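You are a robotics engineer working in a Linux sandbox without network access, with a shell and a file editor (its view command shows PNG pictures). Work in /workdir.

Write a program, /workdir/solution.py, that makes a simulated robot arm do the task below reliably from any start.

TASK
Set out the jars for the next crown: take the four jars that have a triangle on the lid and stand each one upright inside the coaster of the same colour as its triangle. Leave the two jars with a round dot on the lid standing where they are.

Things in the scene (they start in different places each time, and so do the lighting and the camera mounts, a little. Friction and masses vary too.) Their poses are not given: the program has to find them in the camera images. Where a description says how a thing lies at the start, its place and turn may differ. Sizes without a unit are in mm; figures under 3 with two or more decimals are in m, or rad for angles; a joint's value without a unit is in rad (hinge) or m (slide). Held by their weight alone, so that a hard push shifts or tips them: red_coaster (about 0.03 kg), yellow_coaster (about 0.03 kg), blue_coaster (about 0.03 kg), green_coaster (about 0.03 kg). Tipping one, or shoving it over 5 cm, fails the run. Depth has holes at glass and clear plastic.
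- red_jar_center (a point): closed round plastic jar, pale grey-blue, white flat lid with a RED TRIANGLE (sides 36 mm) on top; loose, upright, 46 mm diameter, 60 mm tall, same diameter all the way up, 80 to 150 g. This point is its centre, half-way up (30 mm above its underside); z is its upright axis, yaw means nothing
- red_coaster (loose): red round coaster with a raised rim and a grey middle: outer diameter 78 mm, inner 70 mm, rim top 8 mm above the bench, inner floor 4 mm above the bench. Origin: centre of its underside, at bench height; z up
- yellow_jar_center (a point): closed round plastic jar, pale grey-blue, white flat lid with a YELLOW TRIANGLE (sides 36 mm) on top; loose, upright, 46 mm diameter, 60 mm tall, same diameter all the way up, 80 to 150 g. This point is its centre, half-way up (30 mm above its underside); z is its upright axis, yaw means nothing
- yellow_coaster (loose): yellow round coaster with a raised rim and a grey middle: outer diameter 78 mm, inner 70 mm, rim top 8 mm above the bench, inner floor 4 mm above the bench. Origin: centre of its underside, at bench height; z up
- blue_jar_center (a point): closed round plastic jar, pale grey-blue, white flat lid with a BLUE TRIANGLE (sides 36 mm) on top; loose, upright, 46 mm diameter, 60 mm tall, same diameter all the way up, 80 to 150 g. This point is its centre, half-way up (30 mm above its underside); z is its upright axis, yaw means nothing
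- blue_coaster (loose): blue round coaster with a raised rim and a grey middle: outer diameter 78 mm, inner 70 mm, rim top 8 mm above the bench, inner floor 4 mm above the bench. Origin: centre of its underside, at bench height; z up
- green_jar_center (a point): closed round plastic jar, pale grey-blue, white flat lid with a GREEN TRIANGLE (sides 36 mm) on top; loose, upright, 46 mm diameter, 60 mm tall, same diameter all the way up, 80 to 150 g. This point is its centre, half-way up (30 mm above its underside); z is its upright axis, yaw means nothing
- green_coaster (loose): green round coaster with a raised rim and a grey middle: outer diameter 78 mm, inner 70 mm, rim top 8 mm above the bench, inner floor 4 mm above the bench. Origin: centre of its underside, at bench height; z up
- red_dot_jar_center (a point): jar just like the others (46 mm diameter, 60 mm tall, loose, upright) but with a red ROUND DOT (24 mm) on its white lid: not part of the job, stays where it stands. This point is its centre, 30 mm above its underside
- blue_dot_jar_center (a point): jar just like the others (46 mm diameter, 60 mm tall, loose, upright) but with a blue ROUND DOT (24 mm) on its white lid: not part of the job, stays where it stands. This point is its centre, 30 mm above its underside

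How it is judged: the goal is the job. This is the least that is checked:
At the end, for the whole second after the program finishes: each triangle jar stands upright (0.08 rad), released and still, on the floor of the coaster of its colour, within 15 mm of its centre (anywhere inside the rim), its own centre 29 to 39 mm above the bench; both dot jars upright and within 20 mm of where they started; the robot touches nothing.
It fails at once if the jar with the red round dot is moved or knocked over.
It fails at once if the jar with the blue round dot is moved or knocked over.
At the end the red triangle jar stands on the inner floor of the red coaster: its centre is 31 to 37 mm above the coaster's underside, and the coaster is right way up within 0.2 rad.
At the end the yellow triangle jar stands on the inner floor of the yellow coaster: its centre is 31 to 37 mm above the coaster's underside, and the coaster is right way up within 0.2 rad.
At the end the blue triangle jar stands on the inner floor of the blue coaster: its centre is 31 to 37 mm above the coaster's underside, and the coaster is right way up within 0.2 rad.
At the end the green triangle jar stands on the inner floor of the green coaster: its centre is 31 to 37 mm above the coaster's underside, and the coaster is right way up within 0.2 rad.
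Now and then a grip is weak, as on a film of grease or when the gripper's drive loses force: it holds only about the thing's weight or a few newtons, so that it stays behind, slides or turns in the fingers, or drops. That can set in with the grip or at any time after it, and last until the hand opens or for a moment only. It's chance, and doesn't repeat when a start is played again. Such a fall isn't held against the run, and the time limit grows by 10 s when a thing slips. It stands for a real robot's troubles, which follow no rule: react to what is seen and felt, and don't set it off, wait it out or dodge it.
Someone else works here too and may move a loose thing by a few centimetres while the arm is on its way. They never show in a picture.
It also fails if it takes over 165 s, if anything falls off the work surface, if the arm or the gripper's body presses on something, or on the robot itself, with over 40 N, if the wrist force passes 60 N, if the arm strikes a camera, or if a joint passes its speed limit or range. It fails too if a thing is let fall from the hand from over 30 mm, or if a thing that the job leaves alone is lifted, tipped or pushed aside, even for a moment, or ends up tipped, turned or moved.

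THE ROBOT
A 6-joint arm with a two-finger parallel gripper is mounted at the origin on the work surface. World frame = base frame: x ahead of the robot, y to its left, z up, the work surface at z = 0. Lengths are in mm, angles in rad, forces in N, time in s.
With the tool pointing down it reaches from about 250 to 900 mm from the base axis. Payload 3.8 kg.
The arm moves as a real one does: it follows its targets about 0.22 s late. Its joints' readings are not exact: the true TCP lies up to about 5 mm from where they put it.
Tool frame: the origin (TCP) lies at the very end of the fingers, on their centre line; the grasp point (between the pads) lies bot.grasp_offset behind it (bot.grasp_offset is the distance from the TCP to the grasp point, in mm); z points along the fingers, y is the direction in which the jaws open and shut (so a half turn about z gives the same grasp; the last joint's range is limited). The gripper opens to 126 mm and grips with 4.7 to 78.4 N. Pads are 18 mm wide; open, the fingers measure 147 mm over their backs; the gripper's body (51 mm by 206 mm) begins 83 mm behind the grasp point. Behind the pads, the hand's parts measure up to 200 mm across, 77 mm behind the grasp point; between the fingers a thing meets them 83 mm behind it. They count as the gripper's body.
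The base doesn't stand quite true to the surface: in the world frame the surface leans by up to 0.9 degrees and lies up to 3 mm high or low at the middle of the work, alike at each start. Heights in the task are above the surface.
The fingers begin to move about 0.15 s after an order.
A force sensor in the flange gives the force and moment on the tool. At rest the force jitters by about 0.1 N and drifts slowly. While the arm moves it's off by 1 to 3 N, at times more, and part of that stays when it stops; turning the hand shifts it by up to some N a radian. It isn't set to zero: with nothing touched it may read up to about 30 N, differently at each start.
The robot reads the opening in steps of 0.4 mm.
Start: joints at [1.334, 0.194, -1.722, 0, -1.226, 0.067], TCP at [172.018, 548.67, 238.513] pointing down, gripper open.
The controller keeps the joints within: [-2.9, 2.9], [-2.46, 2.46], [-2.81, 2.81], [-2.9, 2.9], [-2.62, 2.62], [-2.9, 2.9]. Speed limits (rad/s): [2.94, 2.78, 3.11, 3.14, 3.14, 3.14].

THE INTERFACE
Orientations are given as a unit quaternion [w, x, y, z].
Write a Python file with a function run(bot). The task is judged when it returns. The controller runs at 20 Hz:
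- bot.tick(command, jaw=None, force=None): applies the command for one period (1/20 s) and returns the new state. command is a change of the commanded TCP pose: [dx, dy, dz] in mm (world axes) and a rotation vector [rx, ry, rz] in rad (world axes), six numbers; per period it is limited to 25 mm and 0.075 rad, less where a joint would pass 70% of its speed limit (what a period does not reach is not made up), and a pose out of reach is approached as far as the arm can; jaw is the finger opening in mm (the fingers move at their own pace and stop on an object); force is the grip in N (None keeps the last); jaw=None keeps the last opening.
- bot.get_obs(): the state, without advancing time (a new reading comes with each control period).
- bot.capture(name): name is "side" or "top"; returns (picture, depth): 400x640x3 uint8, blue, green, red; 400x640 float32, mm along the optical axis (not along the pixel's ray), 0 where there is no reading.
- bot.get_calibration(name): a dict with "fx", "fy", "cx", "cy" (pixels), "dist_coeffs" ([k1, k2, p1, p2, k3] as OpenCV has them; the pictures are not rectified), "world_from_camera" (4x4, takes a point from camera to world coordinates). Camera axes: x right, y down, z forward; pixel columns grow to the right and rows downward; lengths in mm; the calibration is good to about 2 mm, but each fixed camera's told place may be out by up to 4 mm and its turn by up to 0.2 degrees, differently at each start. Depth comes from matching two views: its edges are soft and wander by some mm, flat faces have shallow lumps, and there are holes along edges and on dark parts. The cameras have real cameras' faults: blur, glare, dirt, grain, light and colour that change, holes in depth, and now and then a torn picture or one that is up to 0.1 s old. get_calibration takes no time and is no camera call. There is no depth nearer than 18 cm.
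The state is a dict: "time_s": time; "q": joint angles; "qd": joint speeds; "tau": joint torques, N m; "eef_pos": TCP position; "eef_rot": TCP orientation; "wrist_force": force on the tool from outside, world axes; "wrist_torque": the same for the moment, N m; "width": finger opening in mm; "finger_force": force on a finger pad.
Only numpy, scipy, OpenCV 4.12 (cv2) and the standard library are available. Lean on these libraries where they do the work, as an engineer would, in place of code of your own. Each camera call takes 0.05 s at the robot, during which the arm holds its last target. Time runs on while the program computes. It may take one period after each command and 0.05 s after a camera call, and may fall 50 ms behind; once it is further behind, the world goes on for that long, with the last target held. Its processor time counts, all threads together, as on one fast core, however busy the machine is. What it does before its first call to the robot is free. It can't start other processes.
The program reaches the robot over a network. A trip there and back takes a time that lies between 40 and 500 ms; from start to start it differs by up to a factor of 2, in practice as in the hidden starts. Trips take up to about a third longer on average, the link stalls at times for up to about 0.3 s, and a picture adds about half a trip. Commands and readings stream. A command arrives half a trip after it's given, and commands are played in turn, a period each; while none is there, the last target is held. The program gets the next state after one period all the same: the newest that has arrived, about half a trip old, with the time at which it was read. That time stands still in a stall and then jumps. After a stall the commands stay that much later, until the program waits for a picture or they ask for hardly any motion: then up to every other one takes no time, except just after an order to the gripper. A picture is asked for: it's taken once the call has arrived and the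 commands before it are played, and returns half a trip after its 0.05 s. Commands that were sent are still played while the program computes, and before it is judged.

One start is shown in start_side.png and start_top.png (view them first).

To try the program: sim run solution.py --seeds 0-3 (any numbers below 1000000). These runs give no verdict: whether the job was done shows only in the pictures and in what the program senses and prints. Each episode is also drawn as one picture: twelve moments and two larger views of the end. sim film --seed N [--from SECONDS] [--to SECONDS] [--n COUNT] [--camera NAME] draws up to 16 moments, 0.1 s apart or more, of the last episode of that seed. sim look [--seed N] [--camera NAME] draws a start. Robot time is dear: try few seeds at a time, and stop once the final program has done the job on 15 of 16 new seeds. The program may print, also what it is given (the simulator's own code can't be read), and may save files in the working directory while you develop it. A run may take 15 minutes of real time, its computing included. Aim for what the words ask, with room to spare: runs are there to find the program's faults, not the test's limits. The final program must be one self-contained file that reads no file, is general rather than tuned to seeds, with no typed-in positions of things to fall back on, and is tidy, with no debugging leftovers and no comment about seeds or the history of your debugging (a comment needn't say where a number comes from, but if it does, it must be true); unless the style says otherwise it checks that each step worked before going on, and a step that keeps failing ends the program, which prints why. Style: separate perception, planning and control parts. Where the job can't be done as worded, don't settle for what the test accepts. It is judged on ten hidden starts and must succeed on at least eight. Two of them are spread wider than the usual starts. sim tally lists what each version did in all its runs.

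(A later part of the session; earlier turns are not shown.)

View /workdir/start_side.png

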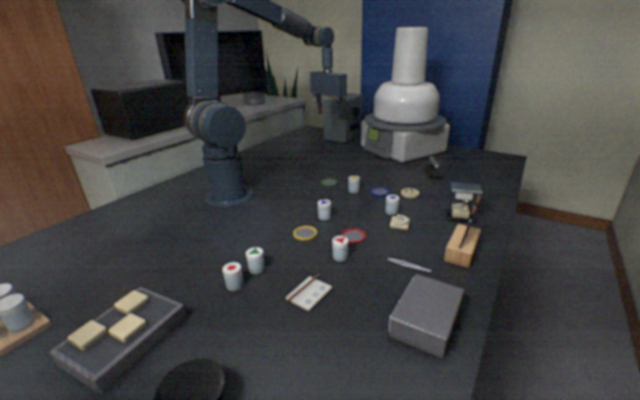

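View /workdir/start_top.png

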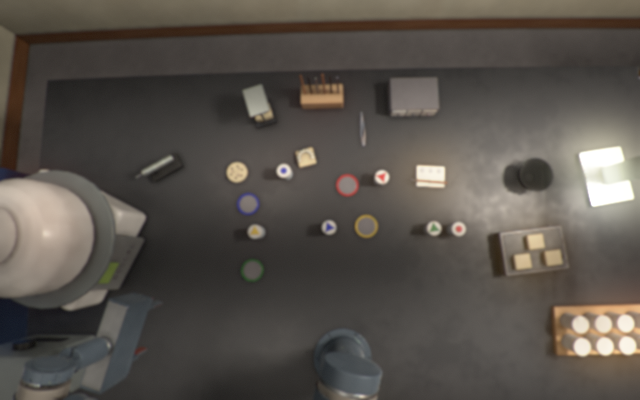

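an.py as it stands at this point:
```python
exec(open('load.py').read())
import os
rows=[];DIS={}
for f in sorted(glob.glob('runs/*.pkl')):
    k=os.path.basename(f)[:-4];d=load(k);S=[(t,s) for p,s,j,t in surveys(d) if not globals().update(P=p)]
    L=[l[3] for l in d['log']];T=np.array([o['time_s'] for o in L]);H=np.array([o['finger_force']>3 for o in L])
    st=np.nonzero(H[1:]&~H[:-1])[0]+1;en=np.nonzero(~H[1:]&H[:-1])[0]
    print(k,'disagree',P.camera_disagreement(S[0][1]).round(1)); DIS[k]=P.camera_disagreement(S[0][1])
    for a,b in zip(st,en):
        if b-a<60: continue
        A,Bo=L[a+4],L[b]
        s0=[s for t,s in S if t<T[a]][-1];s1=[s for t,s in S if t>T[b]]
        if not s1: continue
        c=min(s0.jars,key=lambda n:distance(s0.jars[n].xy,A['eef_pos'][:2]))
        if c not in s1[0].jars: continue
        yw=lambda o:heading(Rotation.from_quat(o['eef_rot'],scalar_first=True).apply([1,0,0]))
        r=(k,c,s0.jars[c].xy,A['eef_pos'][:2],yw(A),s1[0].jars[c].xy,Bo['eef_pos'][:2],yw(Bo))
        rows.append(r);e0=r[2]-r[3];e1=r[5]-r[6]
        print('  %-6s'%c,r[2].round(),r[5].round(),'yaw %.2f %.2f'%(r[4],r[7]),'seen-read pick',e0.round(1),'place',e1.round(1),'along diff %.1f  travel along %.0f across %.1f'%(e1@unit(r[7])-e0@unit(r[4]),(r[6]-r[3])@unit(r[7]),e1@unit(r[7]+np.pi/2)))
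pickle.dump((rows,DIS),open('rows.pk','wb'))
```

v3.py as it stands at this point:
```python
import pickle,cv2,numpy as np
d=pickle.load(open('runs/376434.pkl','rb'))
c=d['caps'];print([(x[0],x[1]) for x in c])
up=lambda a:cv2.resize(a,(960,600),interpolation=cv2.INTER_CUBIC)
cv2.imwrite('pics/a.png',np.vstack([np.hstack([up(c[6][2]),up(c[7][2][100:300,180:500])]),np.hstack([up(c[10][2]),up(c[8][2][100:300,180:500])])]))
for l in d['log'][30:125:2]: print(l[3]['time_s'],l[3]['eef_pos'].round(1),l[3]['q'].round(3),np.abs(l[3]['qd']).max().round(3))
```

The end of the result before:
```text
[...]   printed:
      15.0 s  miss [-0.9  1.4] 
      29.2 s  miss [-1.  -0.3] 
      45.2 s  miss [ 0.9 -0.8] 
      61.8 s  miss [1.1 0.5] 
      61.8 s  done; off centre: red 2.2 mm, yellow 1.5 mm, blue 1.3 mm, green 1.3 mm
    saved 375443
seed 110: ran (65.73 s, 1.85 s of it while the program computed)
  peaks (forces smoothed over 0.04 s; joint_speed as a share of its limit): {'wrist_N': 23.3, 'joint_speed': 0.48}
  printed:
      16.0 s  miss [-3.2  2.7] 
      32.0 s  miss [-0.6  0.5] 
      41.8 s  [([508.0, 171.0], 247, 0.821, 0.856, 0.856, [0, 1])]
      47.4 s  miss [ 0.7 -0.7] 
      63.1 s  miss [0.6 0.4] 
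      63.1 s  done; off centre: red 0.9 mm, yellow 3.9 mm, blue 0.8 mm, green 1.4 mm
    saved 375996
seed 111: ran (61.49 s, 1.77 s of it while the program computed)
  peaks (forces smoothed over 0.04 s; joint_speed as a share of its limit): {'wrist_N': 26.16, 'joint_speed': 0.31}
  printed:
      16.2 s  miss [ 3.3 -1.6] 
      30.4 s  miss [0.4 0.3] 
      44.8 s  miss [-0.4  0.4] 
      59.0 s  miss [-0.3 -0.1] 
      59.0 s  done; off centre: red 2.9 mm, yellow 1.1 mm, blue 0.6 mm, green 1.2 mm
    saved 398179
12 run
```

```bash
cd /workdir; cat > v12.py <<'E'
exec(open('load.py').read())
import os
for k,t0,t1 in ((381499,22.3,24.8),(381499,32,34.4),(367869,57.6,60.2)):
    print(k,' | '.join('z%.0f w%.1f f%.1f'%(o['eef_pos'][2],o['width'],o['finger_force']) for c,j,f,o in load(k)['log'][::3] if t0<o['time_s']<t1))
ims=[]
for f in sorted(glob.glob('runs/*.pkl')):
    k=os.path.basename(f)[:-4];d=load(k);S=[s for p,s,j,t in surveys(d)]
    cl=[]
    print(k,'dot drift',[round(max(distance(s.jars[n].xy,S[0].jars[n].xy) for s in S),1) for n in DOT_JARS],'coaster',[round(distance(S[-1].coasters[n],S[0].coasters[n]),1) for n in COLOURS])
    tops=[c[2] for c in d['caps'] if c[0]=='top'];a,b=tops[0][120:300,190:490],tops[-1][120:300,190:490]
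    ims.append(cv2.resize(np.hstack([a,b]),None,fx=1.5,fy=1.5))
cv2.imwrite('pics/a.png',np.vstack([np.hstack(ims[i:i+2]) for i in range(0,12,2)]))
E
python3 v12.py
```

View /workdir/pics/a.png

```bash
cd /workdir; cat solution.py; awk 'length>110' solution.py | wc -l; python3 -m pyflakes solution.py 2>&1 | head
```

```text
381499 z30 w108.1 f0.0 | z30 w104.5 f0.0 | z29 w86.3 f0.0 | z29 w68.9 f0.0 | z29 w46.3 f0.0 | z29 w45.9 f12.0 | z29 w45.5 f12.0 | z29 w45.5 f12.0 | z29 w45.5 f12.0 | z29 w45.5 f12.0 | z40 w45.5 f12.0 | z64 w37.6 f0.0 | z88 w30.5 f0.0 | z106 w30.1 f0.0 | z115 w30.1 f0.0 | z116 w30.1 f0.0 | z116 w30.1 f0.0
381499 z30 w108.1 f0.0 | z30 w108.1 f0.0 | z30 w101.0 f0.0 | z29 w83.2 f0.0 | z29 w64.9 f0.0 | z29 w45.9 f12.0 | z29 w45.9 f12.0 | z29 w45.9 f12.0 | z29 w45.9 f12.0 | z29 w45.9 f12.0 | z30 w45.5 f12.0 | z45 w45.5 f12.0 | z69 w34.5 f0.0 | z94 w30.1 f0.0 | z110 w30.1 f0.0 | z115 w30.1 f0.0
367869 z32 w108.1 f0.0 | z32 w107.3 f0.0 | z32 w89.5 f0.0 | z31 w74.4 f0.0 | z31 w53.1 f0.0 | z31 w45.9 f12.0 | z31 w45.9 f10.9 | z31 w45.9 f10.9 | z31 w45.9 f10.9 | z31 w45.9 f10.9 | z31 w45.9 f10.9 | z42 w45.5 f10.9 | z59 w44.7 f10.5 | z86 w30.5 f0.0 | z107 w30.1 f0.0 | z116 w30.1 f0.0 | z118 w30.1 f0.0
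364066 dot drift [np.float64(0.1), np.float64(0.1)] coaster [np.float64(0.8), np.float64(1.0), np.float64(0.8), np.float64(0.6)]
365481 dot drift [np.float64(0.1), np.float64(0.0)] coaster [np.float64(1.6), np.float64(1.0), np.float64(0.6), np.float64(1.4)]
367869 dot drift [np.float64(0.1), np.float64(0.1)] coaster [np.float64(0.8), np.float64(1.2), np.float64(0.9), np.float64(1.2)]
369039 dot drift [np.float64(0.0), np.float64(0.1)] coaster [np.float64(0.5), np.float64(1.2), np.float64(1.0), np.float64(0.7)]
375443 dot drift [np.float64(0.2), np.float64(0.2)] coaster [np.float64(1.4), np.float64(0.5), np.float64(0.9), np.float64(0.2)]
375996 dot drift [np.float64(0.1), np.float64(0.0)] coaster [np.float64(1.0), np.float64(0.8), np.float64(1.2), np.float64(1.0)]
376463 dot drift [np.float64(0.1), np.float64(0.1)] coaster [np.float64(1.4), np.float64(2.7), np.float64(1.3), np.float64(0.7)]
381499 dot drift [np.float64(0.0), np.float64(0.0)] coaster [np.float64(1.0), np.float64(1.1), np.float64(0.5), np.float64(0.9)]
387109 dot drift [np.float64(0.1), np.float64(0.1)] coaster [np.float64(1.2), np.float64(1.2), np.float64(1.0), np.float64(0.5)]
387210 dot drift [np.float64(0.1), np.float64(0.1)] coaster [np.float64(0.5), np.float64(0.9), np.float64(1.5), np.float64(0.6)]
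394447 dot drift [np.float64(0.0), np.float64(0.0)] coaster [np.float64(1.0), np.float64(0.2), np.float64(0.9), np.float64(1.6)]
398179 dot drift [np.float64(0.0), np.float64(0.0)] coaster [np.float64(1.0), np.float64(0.6), np.float64(1.2), np.float64(1.2)]
```

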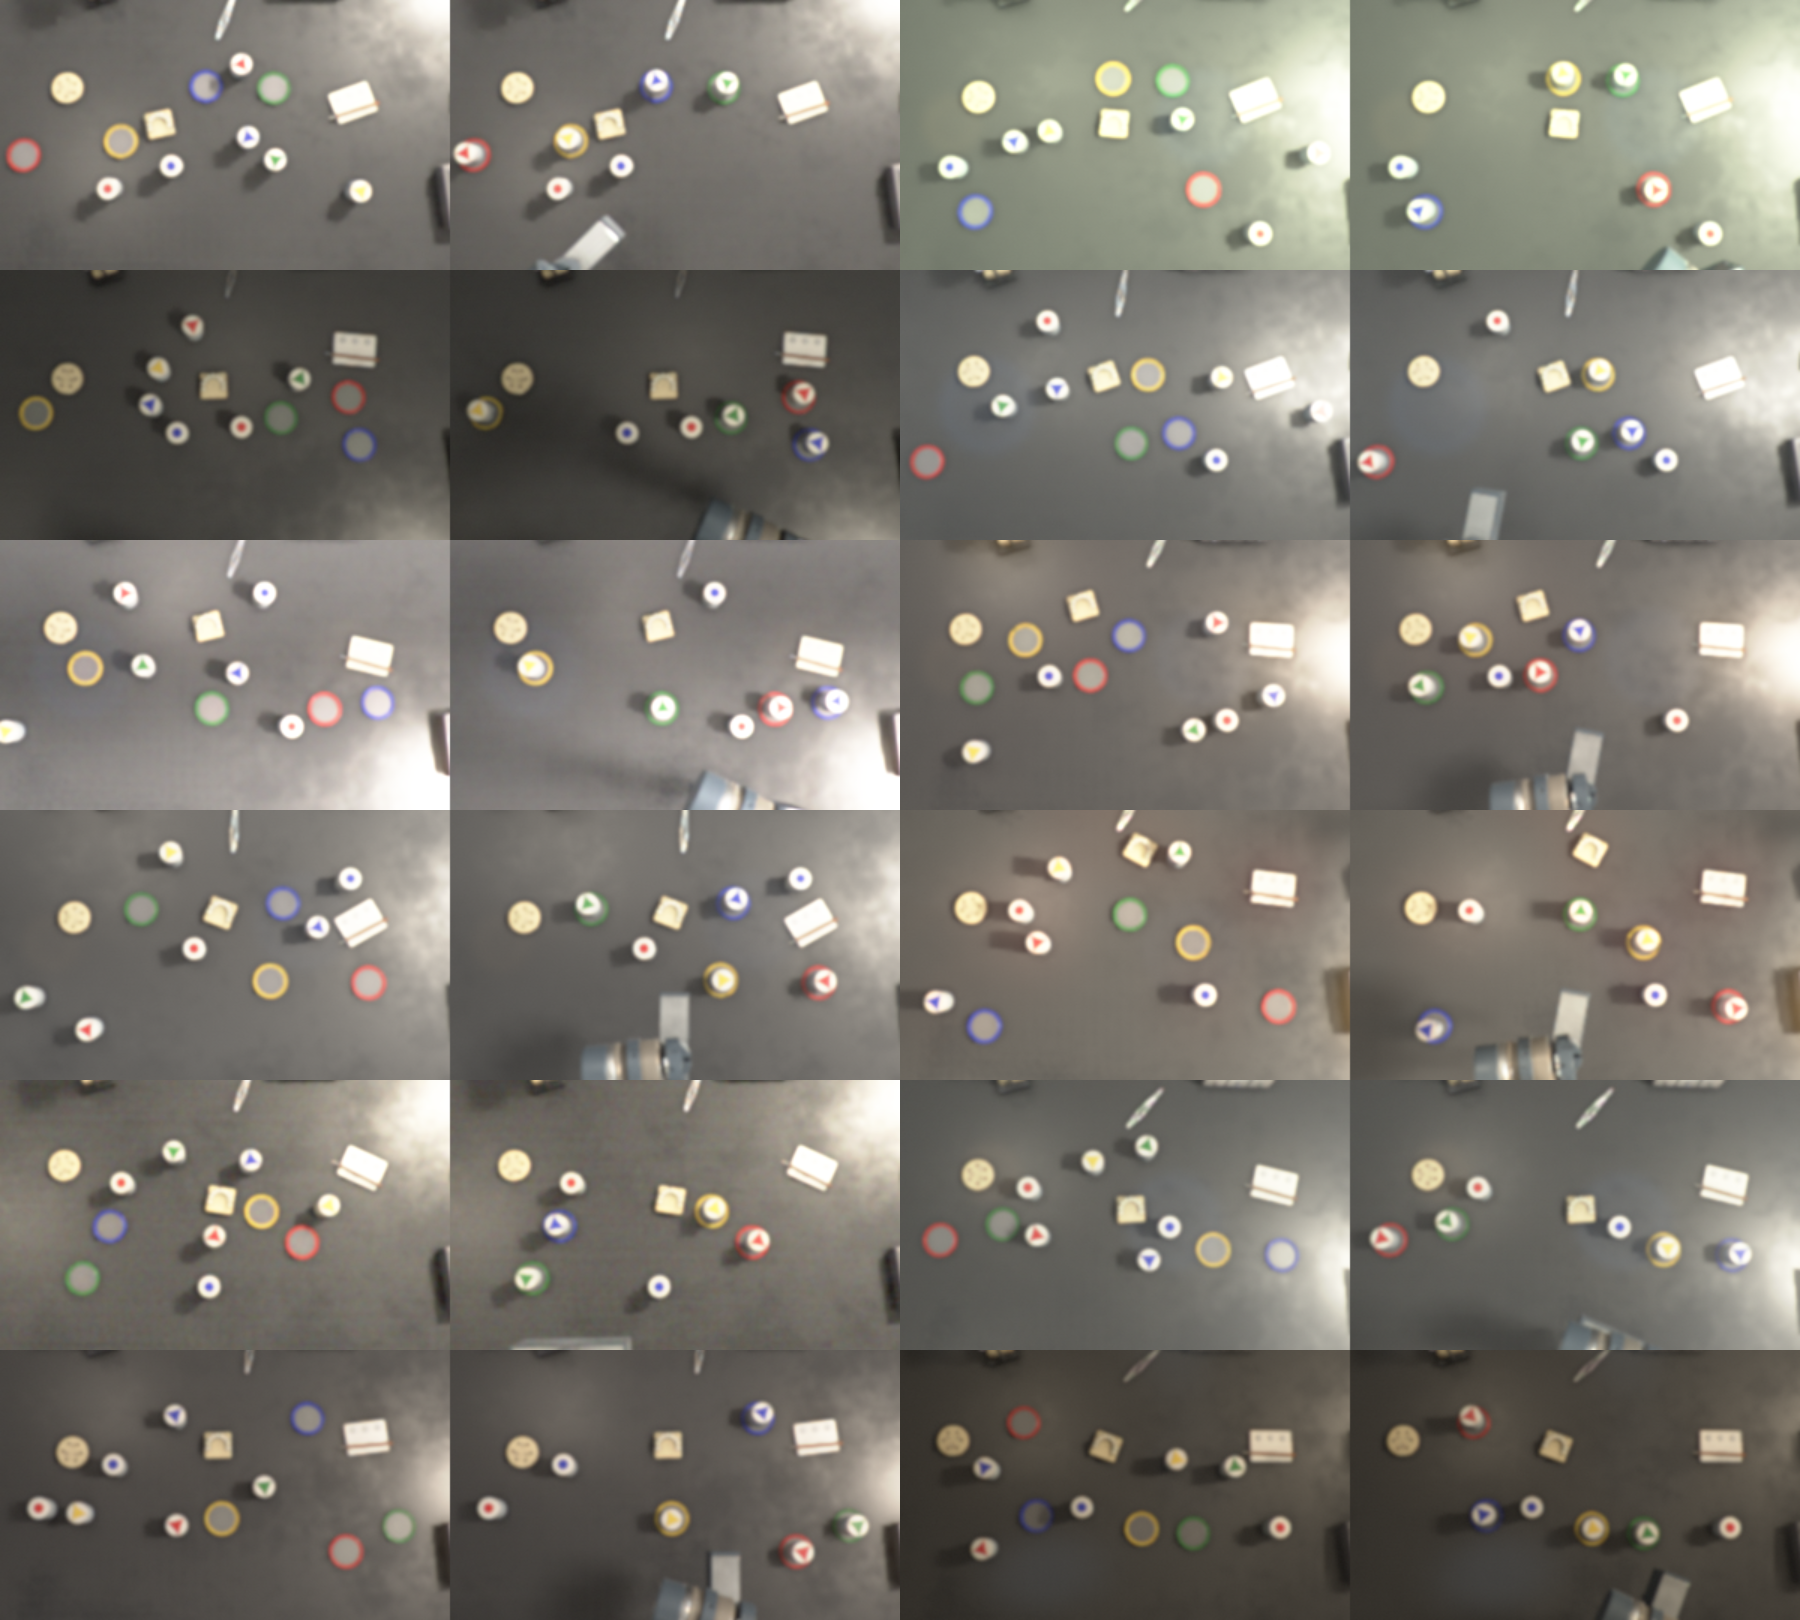

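```text
"""Stand each triangle jar in the coaster of its colour and leave the dot jars alone.

Perception finds the jars and coasters in the top camera, and uses the side camera to notice
changes while the hand hides the top view. Planning picks grips and routes that keep clear of
everything else. Control streams the motions. The task loop looks again after every step.
Units: mm, rad, N, s.
"""
from collections import Counter
from dataclasses import dataclass, replace
from itertools import product

import cv2
import numpy as np
from scipy import ndimage
from scipy.optimize import least_squares, linear_sum_assignment
from scipy.spatial import cKDTree
from scipy.spatial.transform import Rotation

JAR_RADIUS, JAR_HEIGHT = 23.0, 60.0
RIM_RADIUS, RIM_HEIGHT = 37.0, 8.0          # middle line and top of a coaster's rim
COASTER_RADIUS, COASTER_FLOOR = 39.0, 4.0
COLOURS = ("red", "yellow", "blue", "green")
DOT_JARS = ("red dot", "blue dot")
UP = np.array([0.0, 0.0, 1.0])


class TaskError(Exception):
    """A step kept failing; the message says which."""


def unit(angle):
    """Horizontal unit vector(s) for the given heading(s)."""
    return np.stack([np.cos(angle), np.sin(angle)], axis=-1)


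CIRCLE = unit(np.linspace(0, 2 * np.pi, 36, endpoint=False))


def grid(xs, ys):
    return np.dstack(np.meshgrid(xs, ys, indexing="ij"))


def heading(v):
    return np.arctan2(v[1], v[0])


def wrap(angle, period=2 * np.pi):
    return (angle + period / 2) % period - period / 2


def distance(a, b):
    return np.linalg.norm(np.subtract(a, b), axis=-1)


# ---------------------------------------------------------------------------------------------
# Perception
# ---------------------------------------------------------------------------------------------

REACH = (230.0, 860.0)
WORK_CENTRE = np.array([520.0, 0.0])    # the bench is at z = 0 about here
FAINT = 0.12                            # chroma of a mark that glare has nearly wiped out
MAP_STEP = 2.0
MAP = grid(np.arange(120, 861, MAP_STEP), np.arange(-680, 681, MAP_STEP))   # bench within reach
HUES = {"red": 0.0, "yellow": 0.96, "green": 2.15, "blue": -2.13}


@dataclass(eq=False)
class Jar:
    xy: np.ndarray
    top: float                      # height of its highest part above the bench
    chroma: complex = 0j            # colour of the mark on the lid, zero if none shows
    triangularity: float = 0.0
    dazzling: bool = False          # the lid is overexposed
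    in_glare: bool = False          # and so, nearly, is the bench around it
    axis: np.ndarray = None         # only when it lies: horizontal direction towards the lid
    base: float = 0.0               # height of what it stands on

    @property
    def radius(self):
        return JAR_RADIUS if self.axis is None else np.hypot(JAR_RADIUS, JAR_HEIGHT / 2)


@dataclass
class Scene:
    jars: dict                      # name -> standing Jar; a hidden dot jar is where it last was
    upset: list                     # jars that lie on their side or stand on their lid
    coasters: dict                  # colour -> xy
    clutter: np.ndarray             # x, y and height above the bench of all else that sticks up
    side_view: "View"

    def all_jars(self):
        return [*self.jars.values(), *self.upset]


def chroma_of(bgr):
    """Colour as a 2-vector whose angle is the hue and whose length is the colourfulness."""
    b, g, r = np.moveaxis(bgr, -1, 0)
    return np.stack([r - (g + b) / 2, (g - b) * np.sqrt(3) / 2], axis=-1)


def sample(picture, pixels):
    return cv2.remap(picture, pixels, None, cv2.INTER_LINEAR, borderMode=cv2.BORDER_REPLICATE)


class Camera:
    """A fixed camera, and the bench plane as this camera measures it."""

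    def __init__(self, bot, name):
        self.bot, self.name = bot, name
        cal = bot.get_calibration(name)
        self.matrix = np.array([[cal["fx"], 0, cal["cx"]], [0, cal["fy"], cal["cy"]], [0, 0, 1.0]])
        self.distortion = np.asarray(cal["dist_coeffs"], float)
        pose = np.asarray(cal["world_from_camera"], float)
        self.rotation, self.origin = pose[:3, :3], pose[:3, 3]
        pixels = np.dstack(np.meshgrid(np.arange(640.0), np.arange(400.0))).reshape(-1, 1, 2)
        flat = cv2.undistortPoints(pixels, self.matrix, self.distortion).reshape(400, 640, 2)
        self.rays = np.dstack([flat, np.ones((400, 640))]) @ self.rotation.T
        self.plane = self.map_pixels = None

    def grab(self, count):
        """Picture and world points (NaN in holes); three or more shots outvote a torn one."""
        pictures, depths = zip(*(self.bot.capture(self.name) for _ in range(count)))
        picture = np.median(np.float32(pictures), axis=0)
        depths = np.float32(depths)
        readings = (depths > 0).sum(axis=0)
        depth = np.where(readings > 0, depths.sum(axis=0) / np.maximum(readings, 1), np.nan)
        if self.plane is None:
            self._calibrate(depth)
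        return picture, self.origin + self.rays * depth[..., None]

    def _calibrate(self, depth):
        """Find the bench's lean. Its height is known better than depth can tell: it sets the scale."""
        offsets = (self.rays * depth[..., None])[::3, ::3].reshape(-1, 3)
        self.plane = self._fit_bench(self.origin + offsets)
        above_bench = self.origin[2] - self.bench_z(self.origin[:2])
        excess = self.bench_z(WORK_CENTRE)
        self.rays *= (above_bench + excess) / above_bench
        self.plane[2] -= excess
        between = np.float32(np.dstack(np.indices(MAP.shape[:2])[::-1]) / 5)
        self.map_pixels = sample(self.pixels(MAP[::5, ::5], RIM_HEIGHT - 2), between)

    @staticmethod
    def _fit_bench(points):
        x, y, z = points.T
        keep = (x > 200) & (x < 780) & (abs(y) < 520) & (abs(z) < 30)
        design, z = np.c_[x[keep], y[keep], np.ones(keep.sum())], z[keep]
        inliers = np.ones(len(z), bool)
        for _ in range(6):
            plane = np.linalg.lstsq(design[inliers], z[inliers], rcond=None)[0]
            residual = z - design @ plane
            inliers = abs(residual) < 2.3 * residual[inliers].std()
        return plane

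    def bench_z(self, xy):
        return xy @ self.plane[:2] + self.plane[2]

    def pixels(self, xy, height):
        """Where points at a height above the bench appear in the picture."""
        world = np.concatenate([xy, (self.bench_z(xy) + height)[..., None]], axis=-1)
        local = (world.reshape(-1, 3) - self.origin) @ self.rotation
        found = cv2.projectPoints(local, np.zeros(3), np.zeros(3), self.matrix, self.distortion)[0]
        return np.float32(found.reshape(xy.shape))

    def silhouette(self, xy, radius, top):
        """Mask of the pixels covered by an upright cylinder on the bench."""
        ring = xy + radius * CIRCLE
        hull = cv2.convexHull(np.vstack([self.pixels(ring, 0), self.pixels(ring, top)]))
        return cv2.fillConvexPoly(np.zeros((400, 640), np.uint8), np.int32(hull * 16), 1, shift=4) > 0


class View:
    """One look through a camera, with the detectors that work on it."""

    def __init__(self, camera, count):
        self.camera = camera
        self.picture, points = camera.grab(count)
        holes = np.isnan(points[..., 2])
        nearest = ndimage.distance_transform_edt(holes, return_distances=False, return_indices=True)
        points = points[tuple(nearest)]
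        self.xy = points[..., :2]
        self.height = cv2.medianBlur(np.float32(points[..., 2] - camera.bench_z(self.xy)), 3)
        radius = distance(self.xy, 0)
        self.in_reach = (radius > REACH[0]) & (radius < REACH[1]) & (self.xy[..., 0] > MAP[0, 0, 0])

    def jars(self):
        """Every free-standing bright thing of a jar's size: (standing ones, lying ones)."""
        smooth = cv2.GaussianBlur(self.height, (0, 0), 2.0)
        peaks = (smooth == ndimage.maximum_filter(smooth, 9)) & (smooth > 35) & (smooth < 80)
        standing, lying = [], []
        for row, col in sorted(np.argwhere(peaks & self.in_reach), key=lambda p: -smooth[tuple(p)]):
            window = np.s_[max(row - 14, 0):row + 15, max(col - 14, 0):col + 15]
            xy, height = self.xy[window], self.height[window]
            centre = self.xy[row, col]
            top = float(np.median(height[distance(xy, centre) < 12]))
            if any(distance(centre, jar.xy) < 35 for jar in standing + lying):
                continue
            for _ in range(3):
                crest = (distance(xy, centre) < 34) & (abs(height - top) < 9)
                centre = xy[crest].mean(axis=0) if crest.any() else centre
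            around = self.camera.pixels(centre + 52 * CIRCLE[None], top / 2)
            if np.mean(sample(self.height, around) < 28) < 0.6:
                continue
            inside = self.camera.pixels(centre + 15 * CIRCLE[None], top)
            brightness = [np.median(sample(self.picture, p).max(axis=-1)) for p in (inside, around)]
            if brightness[0] < min(brightness[1] + 15, 235):
                continue
            jar = self._read_lid(centre, top)
            jar.in_glare = jar.dazzling and brightness[1] > 190
            if top > 55 or (top > 50 and abs(jar.chroma) > FAINT):
                standing.append(jar)
            else:
                lying.append(self._read_fallen(centre, top))
        return standing, lying

    def _read_lid(self, guess, top):
        """Centre, colour and shape of the mark on a lid."""
        steps = np.arange(-32.0, 33.0)
        xy = guess + grid(steps, steps)
        patch = sample(self.picture, self.camera.pixels(xy, JAR_HEIGHT))
        lid = patch[distance(xy, guess) < 22]
        white = lid[lid.min(axis=1) >= np.percentile(lid.min(axis=1), 75)].mean(axis=0)
        chroma = chroma_of(patch / white)
        strength = np.linalg.norm(chroma, axis=-1)
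        smooth = cv2.GaussianBlur(strength, (0, 0), 3)
        smooth *= (smooth == cv2.dilate(smooth, np.ones((5, 5)))) & (distance(xy, guess) < 12)
        peak = np.unravel_index(smooth.argmax(), smooth.shape)
        dazzling = white.min() > 245
        if smooth[peak] < (0.012 if dazzling else 0.06):    # clipped white is free of grain
            return Jar(self._fit_lid_edge(guess), top, dazzling=dazzling)
        centre = xy[peak]
        colour = chroma[distance(xy, centre) < 5].mean(axis=0)
        ink = np.clip(chroma @ colour / (colour @ colour) - 0.25, 0, None)
        for _ in range(4):
            blobs = ndimage.label((ink > 0) & (distance(xy, centre) < 20))[0]
            weight = ink * (blobs == blobs[peak]) + 1e-9
            centre = np.tensordot(weight, xy, 2) / weight.sum()
        cubes = ((xy - centre) @ [1, 1j]) ** 3
        triangularity = abs((weight * cubes).sum()) / (weight * abs(cubes)).sum()
        return Jar(centre, top, complex(*colour), triangularity, dazzling)

    def _fit_lid_edge(self, centre):
        """Centre of a blank lid, from the half of its edge that is seen against the bench."""
        rays = unit(heading(centre - self.camera.origin[:2]) + np.linspace(-1.7, 1.7, 35))
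        radii = np.arange(14.0, 38.0)
        pixels = self.camera.pixels(centre + rays[:, None] * radii[:, None], JAR_HEIGHT)
        drop = -np.gradient(sample(self.picture, pixels).min(axis=-1), axis=1)
        drop = np.clip(drop - 0.5 * drop.max(axis=1, keepdims=True), 1e-6, None)
        edge = centre + rays * (drop @ radii / drop.sum(axis=1))[:, None]
        fit = least_squares(lambda c: distance(edge, c[:2]) - c[2], [*centre, JAR_RADIUS], loss="soft_l1")
        plausible = distance(fit.x[:2], centre) < 9 and np.median(abs(fit.fun)) < 1
        return fit.x[:2] if plausible else centre

    def _read_fallen(self, guess, top):
        """Fit a bright rectangle to a lying jar; its lid is the warmer, whiter end."""
        steps = np.arange(-70.0, 71.0, 2.0)
        pixels = self.camera.pixels(guess + grid(steps, steps), top - JAR_RADIUS + 6)
        patch = sample(self.picture, pixels)
        brightness = patch.min(axis=-1) * np.clip(sample(self.height, pixels) / 20, 0.5, 1)
        offsets = grid(steps[13:-13], steps[13:-13])
        fits = []
        for angle in np.arange(0, np.pi, np.pi / 36):
            inset = np.minimum(JAR_HEIGHT / 2 - abs(offsets @ unit(angle)),
                               JAR_RADIUS - abs(offsets @ unit(angle + np.pi / 2)))
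            edge = np.float32(inset * np.exp(-(inset / 5) ** 2))
            score = cv2.filter2D(brightness, -1, edge)[27:-27, 27:-27]
            fits.append((score.max(), angle, np.unravel_index(score.argmax(), score.shape)))
        _, angle, index = max(fits)
        centre, axis = guess + steps[27:-27][list(index)], unit(angle)
        band = np.arange(-18, 19, 3)[:, None] * unit(angle + np.pi / 2)
        ends = np.stack([centre - 22 * axis + band, centre + 22 * axis + band])
        blue, _, red = sample(self.picture, self.camera.pixels(ends, top - 6)).mean(axis=1).T
        return Jar(centre, top, axis=axis if red[1] * blue[0] > red[0] * blue[1] else -axis)

    def chroma(self):
        """The picture's colours, with the bench taken as grey."""
        bench = np.median(self.picture[self.in_reach & (abs(self.height) < 5)], axis=0)
        return np.float32(chroma_of(self.picture * (bench.mean() / bench)))

    def coasters(self, jars, least_contrast):
        """Centres of the flat coloured rings, as far as they are in view."""
        hidden = self.height > 30
        for jar in jars:
            hidden |= self.camera.silhouette(jar.xy, jar.radius + 1, jar.top)
        hidden, chroma = np.float32(hidden), self.chroma()
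        steps = np.arange(-52, 53, MAP_STEP)
        radius = np.linalg.norm(grid(steps, steps), axis=-1)
        bands = [abs(radius - r) < 3 for r in (RIM_RADIUS, RIM_RADIUS - 12, RIM_RADIUS + 12)]
        kernel = sum(w * band / band.sum() for w, band in zip((1, -0.5, -0.5), bands))
        response = cv2.filter2D(sample(chroma, self.camera.map_pixels), -1, kernel)

        def flat(xy):
            middle = sample(self.height, self.camera.pixels(xy + 15 * CIRCLE[None], COASTER_FLOOR))
            return np.percentile(middle, 30) < 10 or any(distance(jar.xy, xy) < 55 for jar in jars)

        found = {}
        for colour in COLOURS:
            hue = unit(HUES[colour])
            score = response @ hue - abs(response @ unit(HUES[colour] + np.pi / 2))
            peaks = np.argwhere((score == cv2.dilate(score, np.ones((21, 21)))) & (score > 1.5))
            guesses = [MAP[tuple(p)] for p in sorted(peaks, key=lambda p: -score[tuple(p)])[:5]]
            rings = [self.fit_ring(chroma, hidden, hue, xy) for xy in guesses if flat(xy)]
            contrast, centre = max(rings, key=lambda ring: ring[0], default=(0, None))
            if contrast > least_contrast:
                found[colour] = centre
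        return found

    def fit_ring(self, chroma, hidden, hue, centre):
        """Fit a circle to the ridge of a colour; returns (contrast along most of it, centre)."""
        rays, radii = unit(np.linspace(0, 2 * np.pi, 60, endpoint=False)), np.arange(26.0, 49.0)
< truncated lines 310-710 >
...       for share in progress / progress[-1]:
            self.angles = first + share * turn
            self.step([np.interp(share * lengths[-1], lengths, axis) for axis in points.T])
            if stop():
                return False
        return True

    def _arrived(self):
        pos, rot = self._reading()
        return (distance(pos, self.pos) < 3 and (rot * self.rot.inv()).magnitude() < 0.015
                and np.abs(self.state["qd"]).max() < 0.04)

    def settle(self):
        """Wait for the arm to get where it was sent, making up any motion the controller cut."""
        goal = self.pos
        for _ in range(3):
            if self.wait(2.0, self._arrived):
                return
            self.pos, self.rot = self._reading()
            self.follow([goal], speed=100.0)
        raise TaskError(f"the arm does not reach {goal.round()}")

    def open(self, opening):
        self.step(jaw=opening)
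        if not self.wait(3.0, lambda: self.state["width"] > opening - 4):
            raise TaskError("the gripper does not open")

    def close(self):
        """Close gently, afresh if the grip feels weak; True if a jar is held across its middle."""
        opening = self.state["width"]
        for retry in range(3):
            if retry:
                self.open(opening)
            for jaw in np.linspace(opening, CLOSED, int(opening / 8)):
                self.step(jaw=jaw)
            self.wait(2.0, lambda: self.state["width"] < 2 * JAR_RADIUS + 2)
            self.wait(0.25)
            square = abs(self.state["width"] - 2 * JAR_RADIUS) < 3
            if not square or self.state["finger_force"] > 0.7 * GRIP_FORCE:
                break
        return square


# ---------------------------------------------------------------------------------------------
# Task
# ---------------------------------------------------------------------------------------------

# How near a lid must be to its coaster's centre. A jar has 12 mm of play, but one that rests on
# the rim leans inwards and can show as little as 7 mm, so more is allowed only if the hand felt
# the jar touch down at the floor's level.
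SEATED, SEATED_IF_FELT = 5.5, 8.0
MAX_TRIES = 6
LAST_START = 148.0      # a move begun later than this would overrun the time limit


class Task:
    def __init__(self, bot):
        self.arm, self.eyes = Arm(bot), Perception(bot)
        self.scene = self.eyes.survey(self.arm.pos)
        self.hand_eye = HandEye(self.eyes.disagreement)
        self.tries = Counter()
        self.felt_floor = {}
        self.alarmed = []       # the things under watch when the side camera last saw a change

    def say(self, text):
        print(f"{self.arm.time:6.1f} s  {text}")

    def count_try(self, step):
        self.tries[step] += 1
        if self.tries[step] > MAX_TRIES:
            raise TaskError(f"failed {MAX_TRIES} times to {step}")

    def at(self, xy, height):
        """The arm's coordinates of a place seen in the top camera."""
        z = self.eyes.bench_z(xy) + height
        return np.concatenate([xy - self.hand_eye.error(xy), z[..., None]], axis=-1)

    def hand_xy(self):
        return self.arm.pos[:2] + self.hand_eye.error(self.arm.pos[:2])

    # Moving about

    def rise(self, speed=200.0):
        self.arm.follow([self.at(self.hand_xy(), TRAVEL_HEIGHT)], (self.arm.yaw, 0), speed)

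    def travel(self, xy, yaw):
        """Bring the empty hand over a place."""
        route = self.at(keep_off_base(np.linspace(self.hand_xy(), xy, 30)), TRAVEL_HEIGHT)
        route[:, 2] += np.linspace(self.arm.pos[2] - route[0, 2], 0, len(route))
        route[-1] = self.at(xy, TRAVEL_HEIGHT)
        self.arm.follow(route, (yaw, 0))
        self.arm.settle()

    def carry(self, xy, yaw, jar):
        """Bring the held jar over a place; False if it is lost on the way."""
        route = plan_carry(self.scene, obstacles(self.scene, jar), self.hand_xy(), xy)
        route[-1] = xy
        self.arm.follow(self.at(route, TRAVEL_HEIGHT), (yaw, 0), 300.0, lambda: not self.arm.holding())
        self.arm.settle()
        if not self.arm.holding():
            self.say("the jar slipped out on the way")
        return self.arm.holding()

    # Looking

    def look_pose(self, azimuth=None):
        things = [jar.xy for jar in self.eyes.known_jars.values()] + list(self.scene.coasters.values())
        azimuths = np.linspace(-0.8, 0.6, 8) if azimuth is None else [azimuth]
        return plan_look(np.array([self.hand_xy(), *things]), self.eyes.top.origin,
                         self.hand_xy(), self.arm.yaw, azimuths)

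    def look(self, azimuth=None):
        self.travel(*self.look_pose(azimuth))
        self.scene = self.eyes.survey(self.arm.pos)

    def unseen(self):
        """What the last survey failed to account for."""
        jars = [] if self.scene.upset else [name for name in COLOURS if name not in self.scene.jars]
        jars += [name for name in DOT_JARS if name not in self.scene.jars]
        coasters = [name for name in COLOURS if name not in self.scene.coasters]
        return ", ".join([f"{name} jar" for name in jars] + [f"{name} coaster" for name in coasters])

    def complete_survey(self):
        """Look past the arm from other sides until everything is accounted for."""
        away = -np.copysign(0.8, self.arm.pos[1])
        for azimuth in (away, -away, 0.0, away):
            if self.unseen():
                self.say(f"not seen: {self.unseen()}; looking again")
                self.look(azimuth)
        if self.unseen():
            raise TaskError(f"cannot find: {self.unseen()}")

    def disturbed(self, xy, things=(), held=None):
        """Last check before going down at xy: have the things, or the jars there, been moved?"""
        jars = [(jar.xy, jar.radius, jar.top) for jar in self.scene.all_jars()
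                if jar is not held and distance(jar.xy, xy) < 130]
        things = [*things, *jars]
        # An alarm after which the top camera found everything in place was false, and would recur.
        if len(things) == len(self.alarmed) and all(
                distance(new[0], old[0]) < 5 for new, old in zip(things, self.alarmed)):
            self.alarmed = []
            return False
        self.alarmed = things if self.eyes.anything_moved(self.scene, things, held) else []
        return bool(self.alarmed)

    # Handling a jar

    def grip(self, jar, height, yaw, opening):
        """Lift a jar with the fingertips at a height on it; returns the grip's (xy, yaw) or None."""
        arm = self.arm
        arm.step(jaw=opening)
        self.travel(jar.xy, yaw)
        arm.open(opening)
        if self.disturbed(jar.xy):
            self.say("something has moved near the jar")
            return None
        gripped = arm.follow([self.at(jar.xy, jar.base + height)], speed=90.0, stop=arm.touch_test())
        if gripped:
            arm.settle()
            gripped = arm.close()
        grip = arm.place_read()
        if not gripped:
            self.say("missed the jar")
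            arm.open(opening)
        self.rise(speed=150.0)
        arm.settle()
        if gripped and not arm.holding():
            self.say("the jar slipped out on lifting")
        return grip if gripped and arm.holding() else None

    def set_down(self, xy, height, top, extra):
        """Lower the held jar and let go; returns how much higher than expected it came to rest.

        With the jar resting, the fingertips should be at height and its top at top. The hand
        goes up to extra further until it feels the jar touch. The result is infinite if it felt
        nothing, and None if the jar was lost.
        """
        arm = self.arm
        touched = arm.touch_test()

        def done():
            return touched() or not arm.holding()

        def descend(level, speed, within):
            if not done() and arm.follow([self.at(xy, level)], speed=speed, stop=done):
                arm.wait(1.5, lambda: done() or arm.down(within))

        # Fingers that have lost the jar close over it and would ram it, so the late readings
        # are allowed to catch up on either side of its top.
        descend(top + 7, 150.0, 4)
        descend(top - 5, 60.0, 4)
        descend(height + 7, 100.0, np.inf)
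        for depth in np.arange(2, extra + 1, 3):
            descend(height - depth, 25.0, 1.2)
        excess = arm.height_read() - self.at(xy, height)[2] if touched() else np.inf
        if not arm.holding():
            self.say("the jar slipped out on the way down")
            self.rise()
            excess = None
        arm.open(RELEASE_OPENING)
        return excess

    def reach_coaster(self, colour, jar):
        """Bring the held jar over its coaster, following any change; None if the jar is lost."""
        while True:
            target = self.scene.coasters[colour]
            if not self.carry(target, plan_release(obstacles(self.scene, jar), target, self.arm.yaw), jar):
                return None
            if not self.disturbed(target, [(target, COASTER_RADIUS, RIM_HEIGHT)], jar):
                return target
            self.say(f"something has moved near the {colour} coaster")
            self.count_try(f"reach the {colour} coaster")
            if not self.carry(*self.look_pose(), jar):
                return None
            self.scene = self.eyes.survey(self.arm.pos)

    def deliver(self, colour):
        """One try at taking a standing jar to its coaster; ends with a fresh survey."""
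        jar = self.scene.jars[colour]
        yaw, opening = plan_grip(obstacles(self.scene, jar), jar, self.scene.coasters[colour], self.arm.yaw)
        self.felt_floor[colour] = False
        grip = self.grip(jar, GRIP_HEIGHT, yaw, opening)
        target = self.reach_coaster(colour, jar) if grip else None
        release = None
        if target is not None:
            excess = self.set_down(target, COASTER_FLOOR + GRIP_HEIGHT, COASTER_FLOOR + JAR_HEIGHT, 8)
            if excess is not None:
                release = self.arm.place_read()
                self.felt_floor[colour] = excess < 2
                self.eyes.expect(colour, target)
            self.rise()
        self.look()
        if release and colour in self.scene.jars:
            self.hand_eye.learn(jar.xy, grip, self.scene.jars[colour].xy, release)

    def quarter_turn(self, spot, side, before, after):
        """Grip the jar at spot leaning one way and put it back leaning the other.

        The end of the jar that points along (side = 1) or against (side = -1) the hand's yaw
        comes up. before and after are the heights of the jar's centre.
        """
        arm, yaw, tilt = self.arm, self.arm.yaw, side * TURN_TILT

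        def tip(height, lean):
            return self.at(spot, height) + SHORT_GRIP * hand_rotation(yaw, lean).apply(UP)

        arm.open(TURN_OPENING)
        arm.follow([tip(before + 8, -tilt)], (yaw, -tilt), 100.0)
        arm.follow([tip(before, -tilt)], speed=40.0)
        arm.settle()
        turned = arm.close()
        if turned:
            arm.follow([tip(52, -tilt)], speed=100.0)
            arm.follow([tip(52, tilt)], (yaw, tilt))
            arm.settle()
            touched = arm.touch_test()
            if arm.holding() and arm.follow([tip(after, tilt)], speed=40.0,
                                            stop=lambda: touched() or not arm.holding()):
                arm.wait(1.5, lambda: touched() or arm.down())
            turned = arm.holding()
        arm.open(TURN_OPENING)
        return turned

    def stand_up(self, jar):
        """Take a lying or upside-down jar to a clear spot and turn it lid up; ends with a survey."""
        points = obstacles(self.scene, jar)
        lying, standing = JAR_RADIUS, JAR_HEIGHT / 2
        if jar.axis is None:
            height, side, turns = GRIP_HEIGHT, 1, [(standing, lying), (lying, standing)]
            yaw, opening = plan_grip(points, jar, jar.xy, self.arm.yaw)
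        else:
            height, turns = lying - SHORT_GRIP, [(lying, standing)]
            yaw = heading(jar.xy) + wrap(heading(jar.axis) - heading(jar.xy), np.pi)
            side = np.sign(unit(yaw) @ jar.axis)
            tip = np.r_[jar.xy, jar.base + height]
            _, opening = best_opening(points, tip, yaw)
            if clearance(points, tip, yaw, opening) < 3:
                raise TaskError("a fallen jar lies too close to something else to be gripped")
        spot, sideways = plan_turning_spot(self.scene, points, jar.xy, yaw)
        if self.grip(jar, height, yaw, opening) and self.carry(spot, sideways, jar):
            kept = self.set_down(spot, height, 2 * turns[0][0], 2) is not None
            for before, after in turns:
                kept = kept and self.quarter_turn(spot, side, before, after)
            self.rise()
        self.look()

    # Deciding what to do next

    def offset(self, colour):
        return distance(self.scene.jars[colour].xy, self.scene.coasters[colour])

    def seated(self, colour):
        return self.offset(colour) < (SEATED_IF_FELT if self.felt_floor.get(colour) else SEATED)

    def next_colour(self, pending):
        """The nearest jar that can go; faint marks wait for better light, touch-ups come last."""
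        jars = self.scene.jars
        blank = [name for name, jar in jars.items() if not jar.chroma]

        def can_go(colour):
            return not (colour in blank and len(blank) > 1) and all(
                distance(jar.xy, self.scene.coasters[colour]) > jar.radius + JAR_RADIUS + 6
                for jar in self.scene.all_jars() if jar is not jars[colour])

        return min(filter(can_go, pending), default=None, key=lambda colour: (
            self.offset(colour) < 12, abs(jars[colour].chroma) < FAINT,
            distance(jars[colour].xy, self.hand_xy())))

    def run(self):
        while True:
            self.complete_survey()
            pending = [colour for colour in COLOURS if colour not in self.scene.jars or not self.seated(colour)]
            if not pending:
                break
            if self.arm.time > LAST_START:
                raise TaskError(f"out of time; not confirmed in its coaster: {', '.join(pending)}")
            if self.scene.upset:
                self.say("a jar has fallen over; standing it up")
                self.count_try("stand a fallen jar up")
                self.stand_up(self.scene.upset[0])
            elif colour := self.next_colour(pending):
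                self.count_try(f"place the {colour} jar")
                self.deliver(colour)
            else:
                self.count_try(f"find a readable lid and a free coaster for: {', '.join(pending)}")
                self.look(-np.copysign(0.6, self.arm.pos[1]))
        self.say("done; off centre: " + ", ".join(f"{c} {self.offset(c):.1f} mm" for c in COLOURS))


def run(bot):
    try:
        Task(bot).run()
    except TaskError as error:
        print(f"stopped: {error}")
1
```

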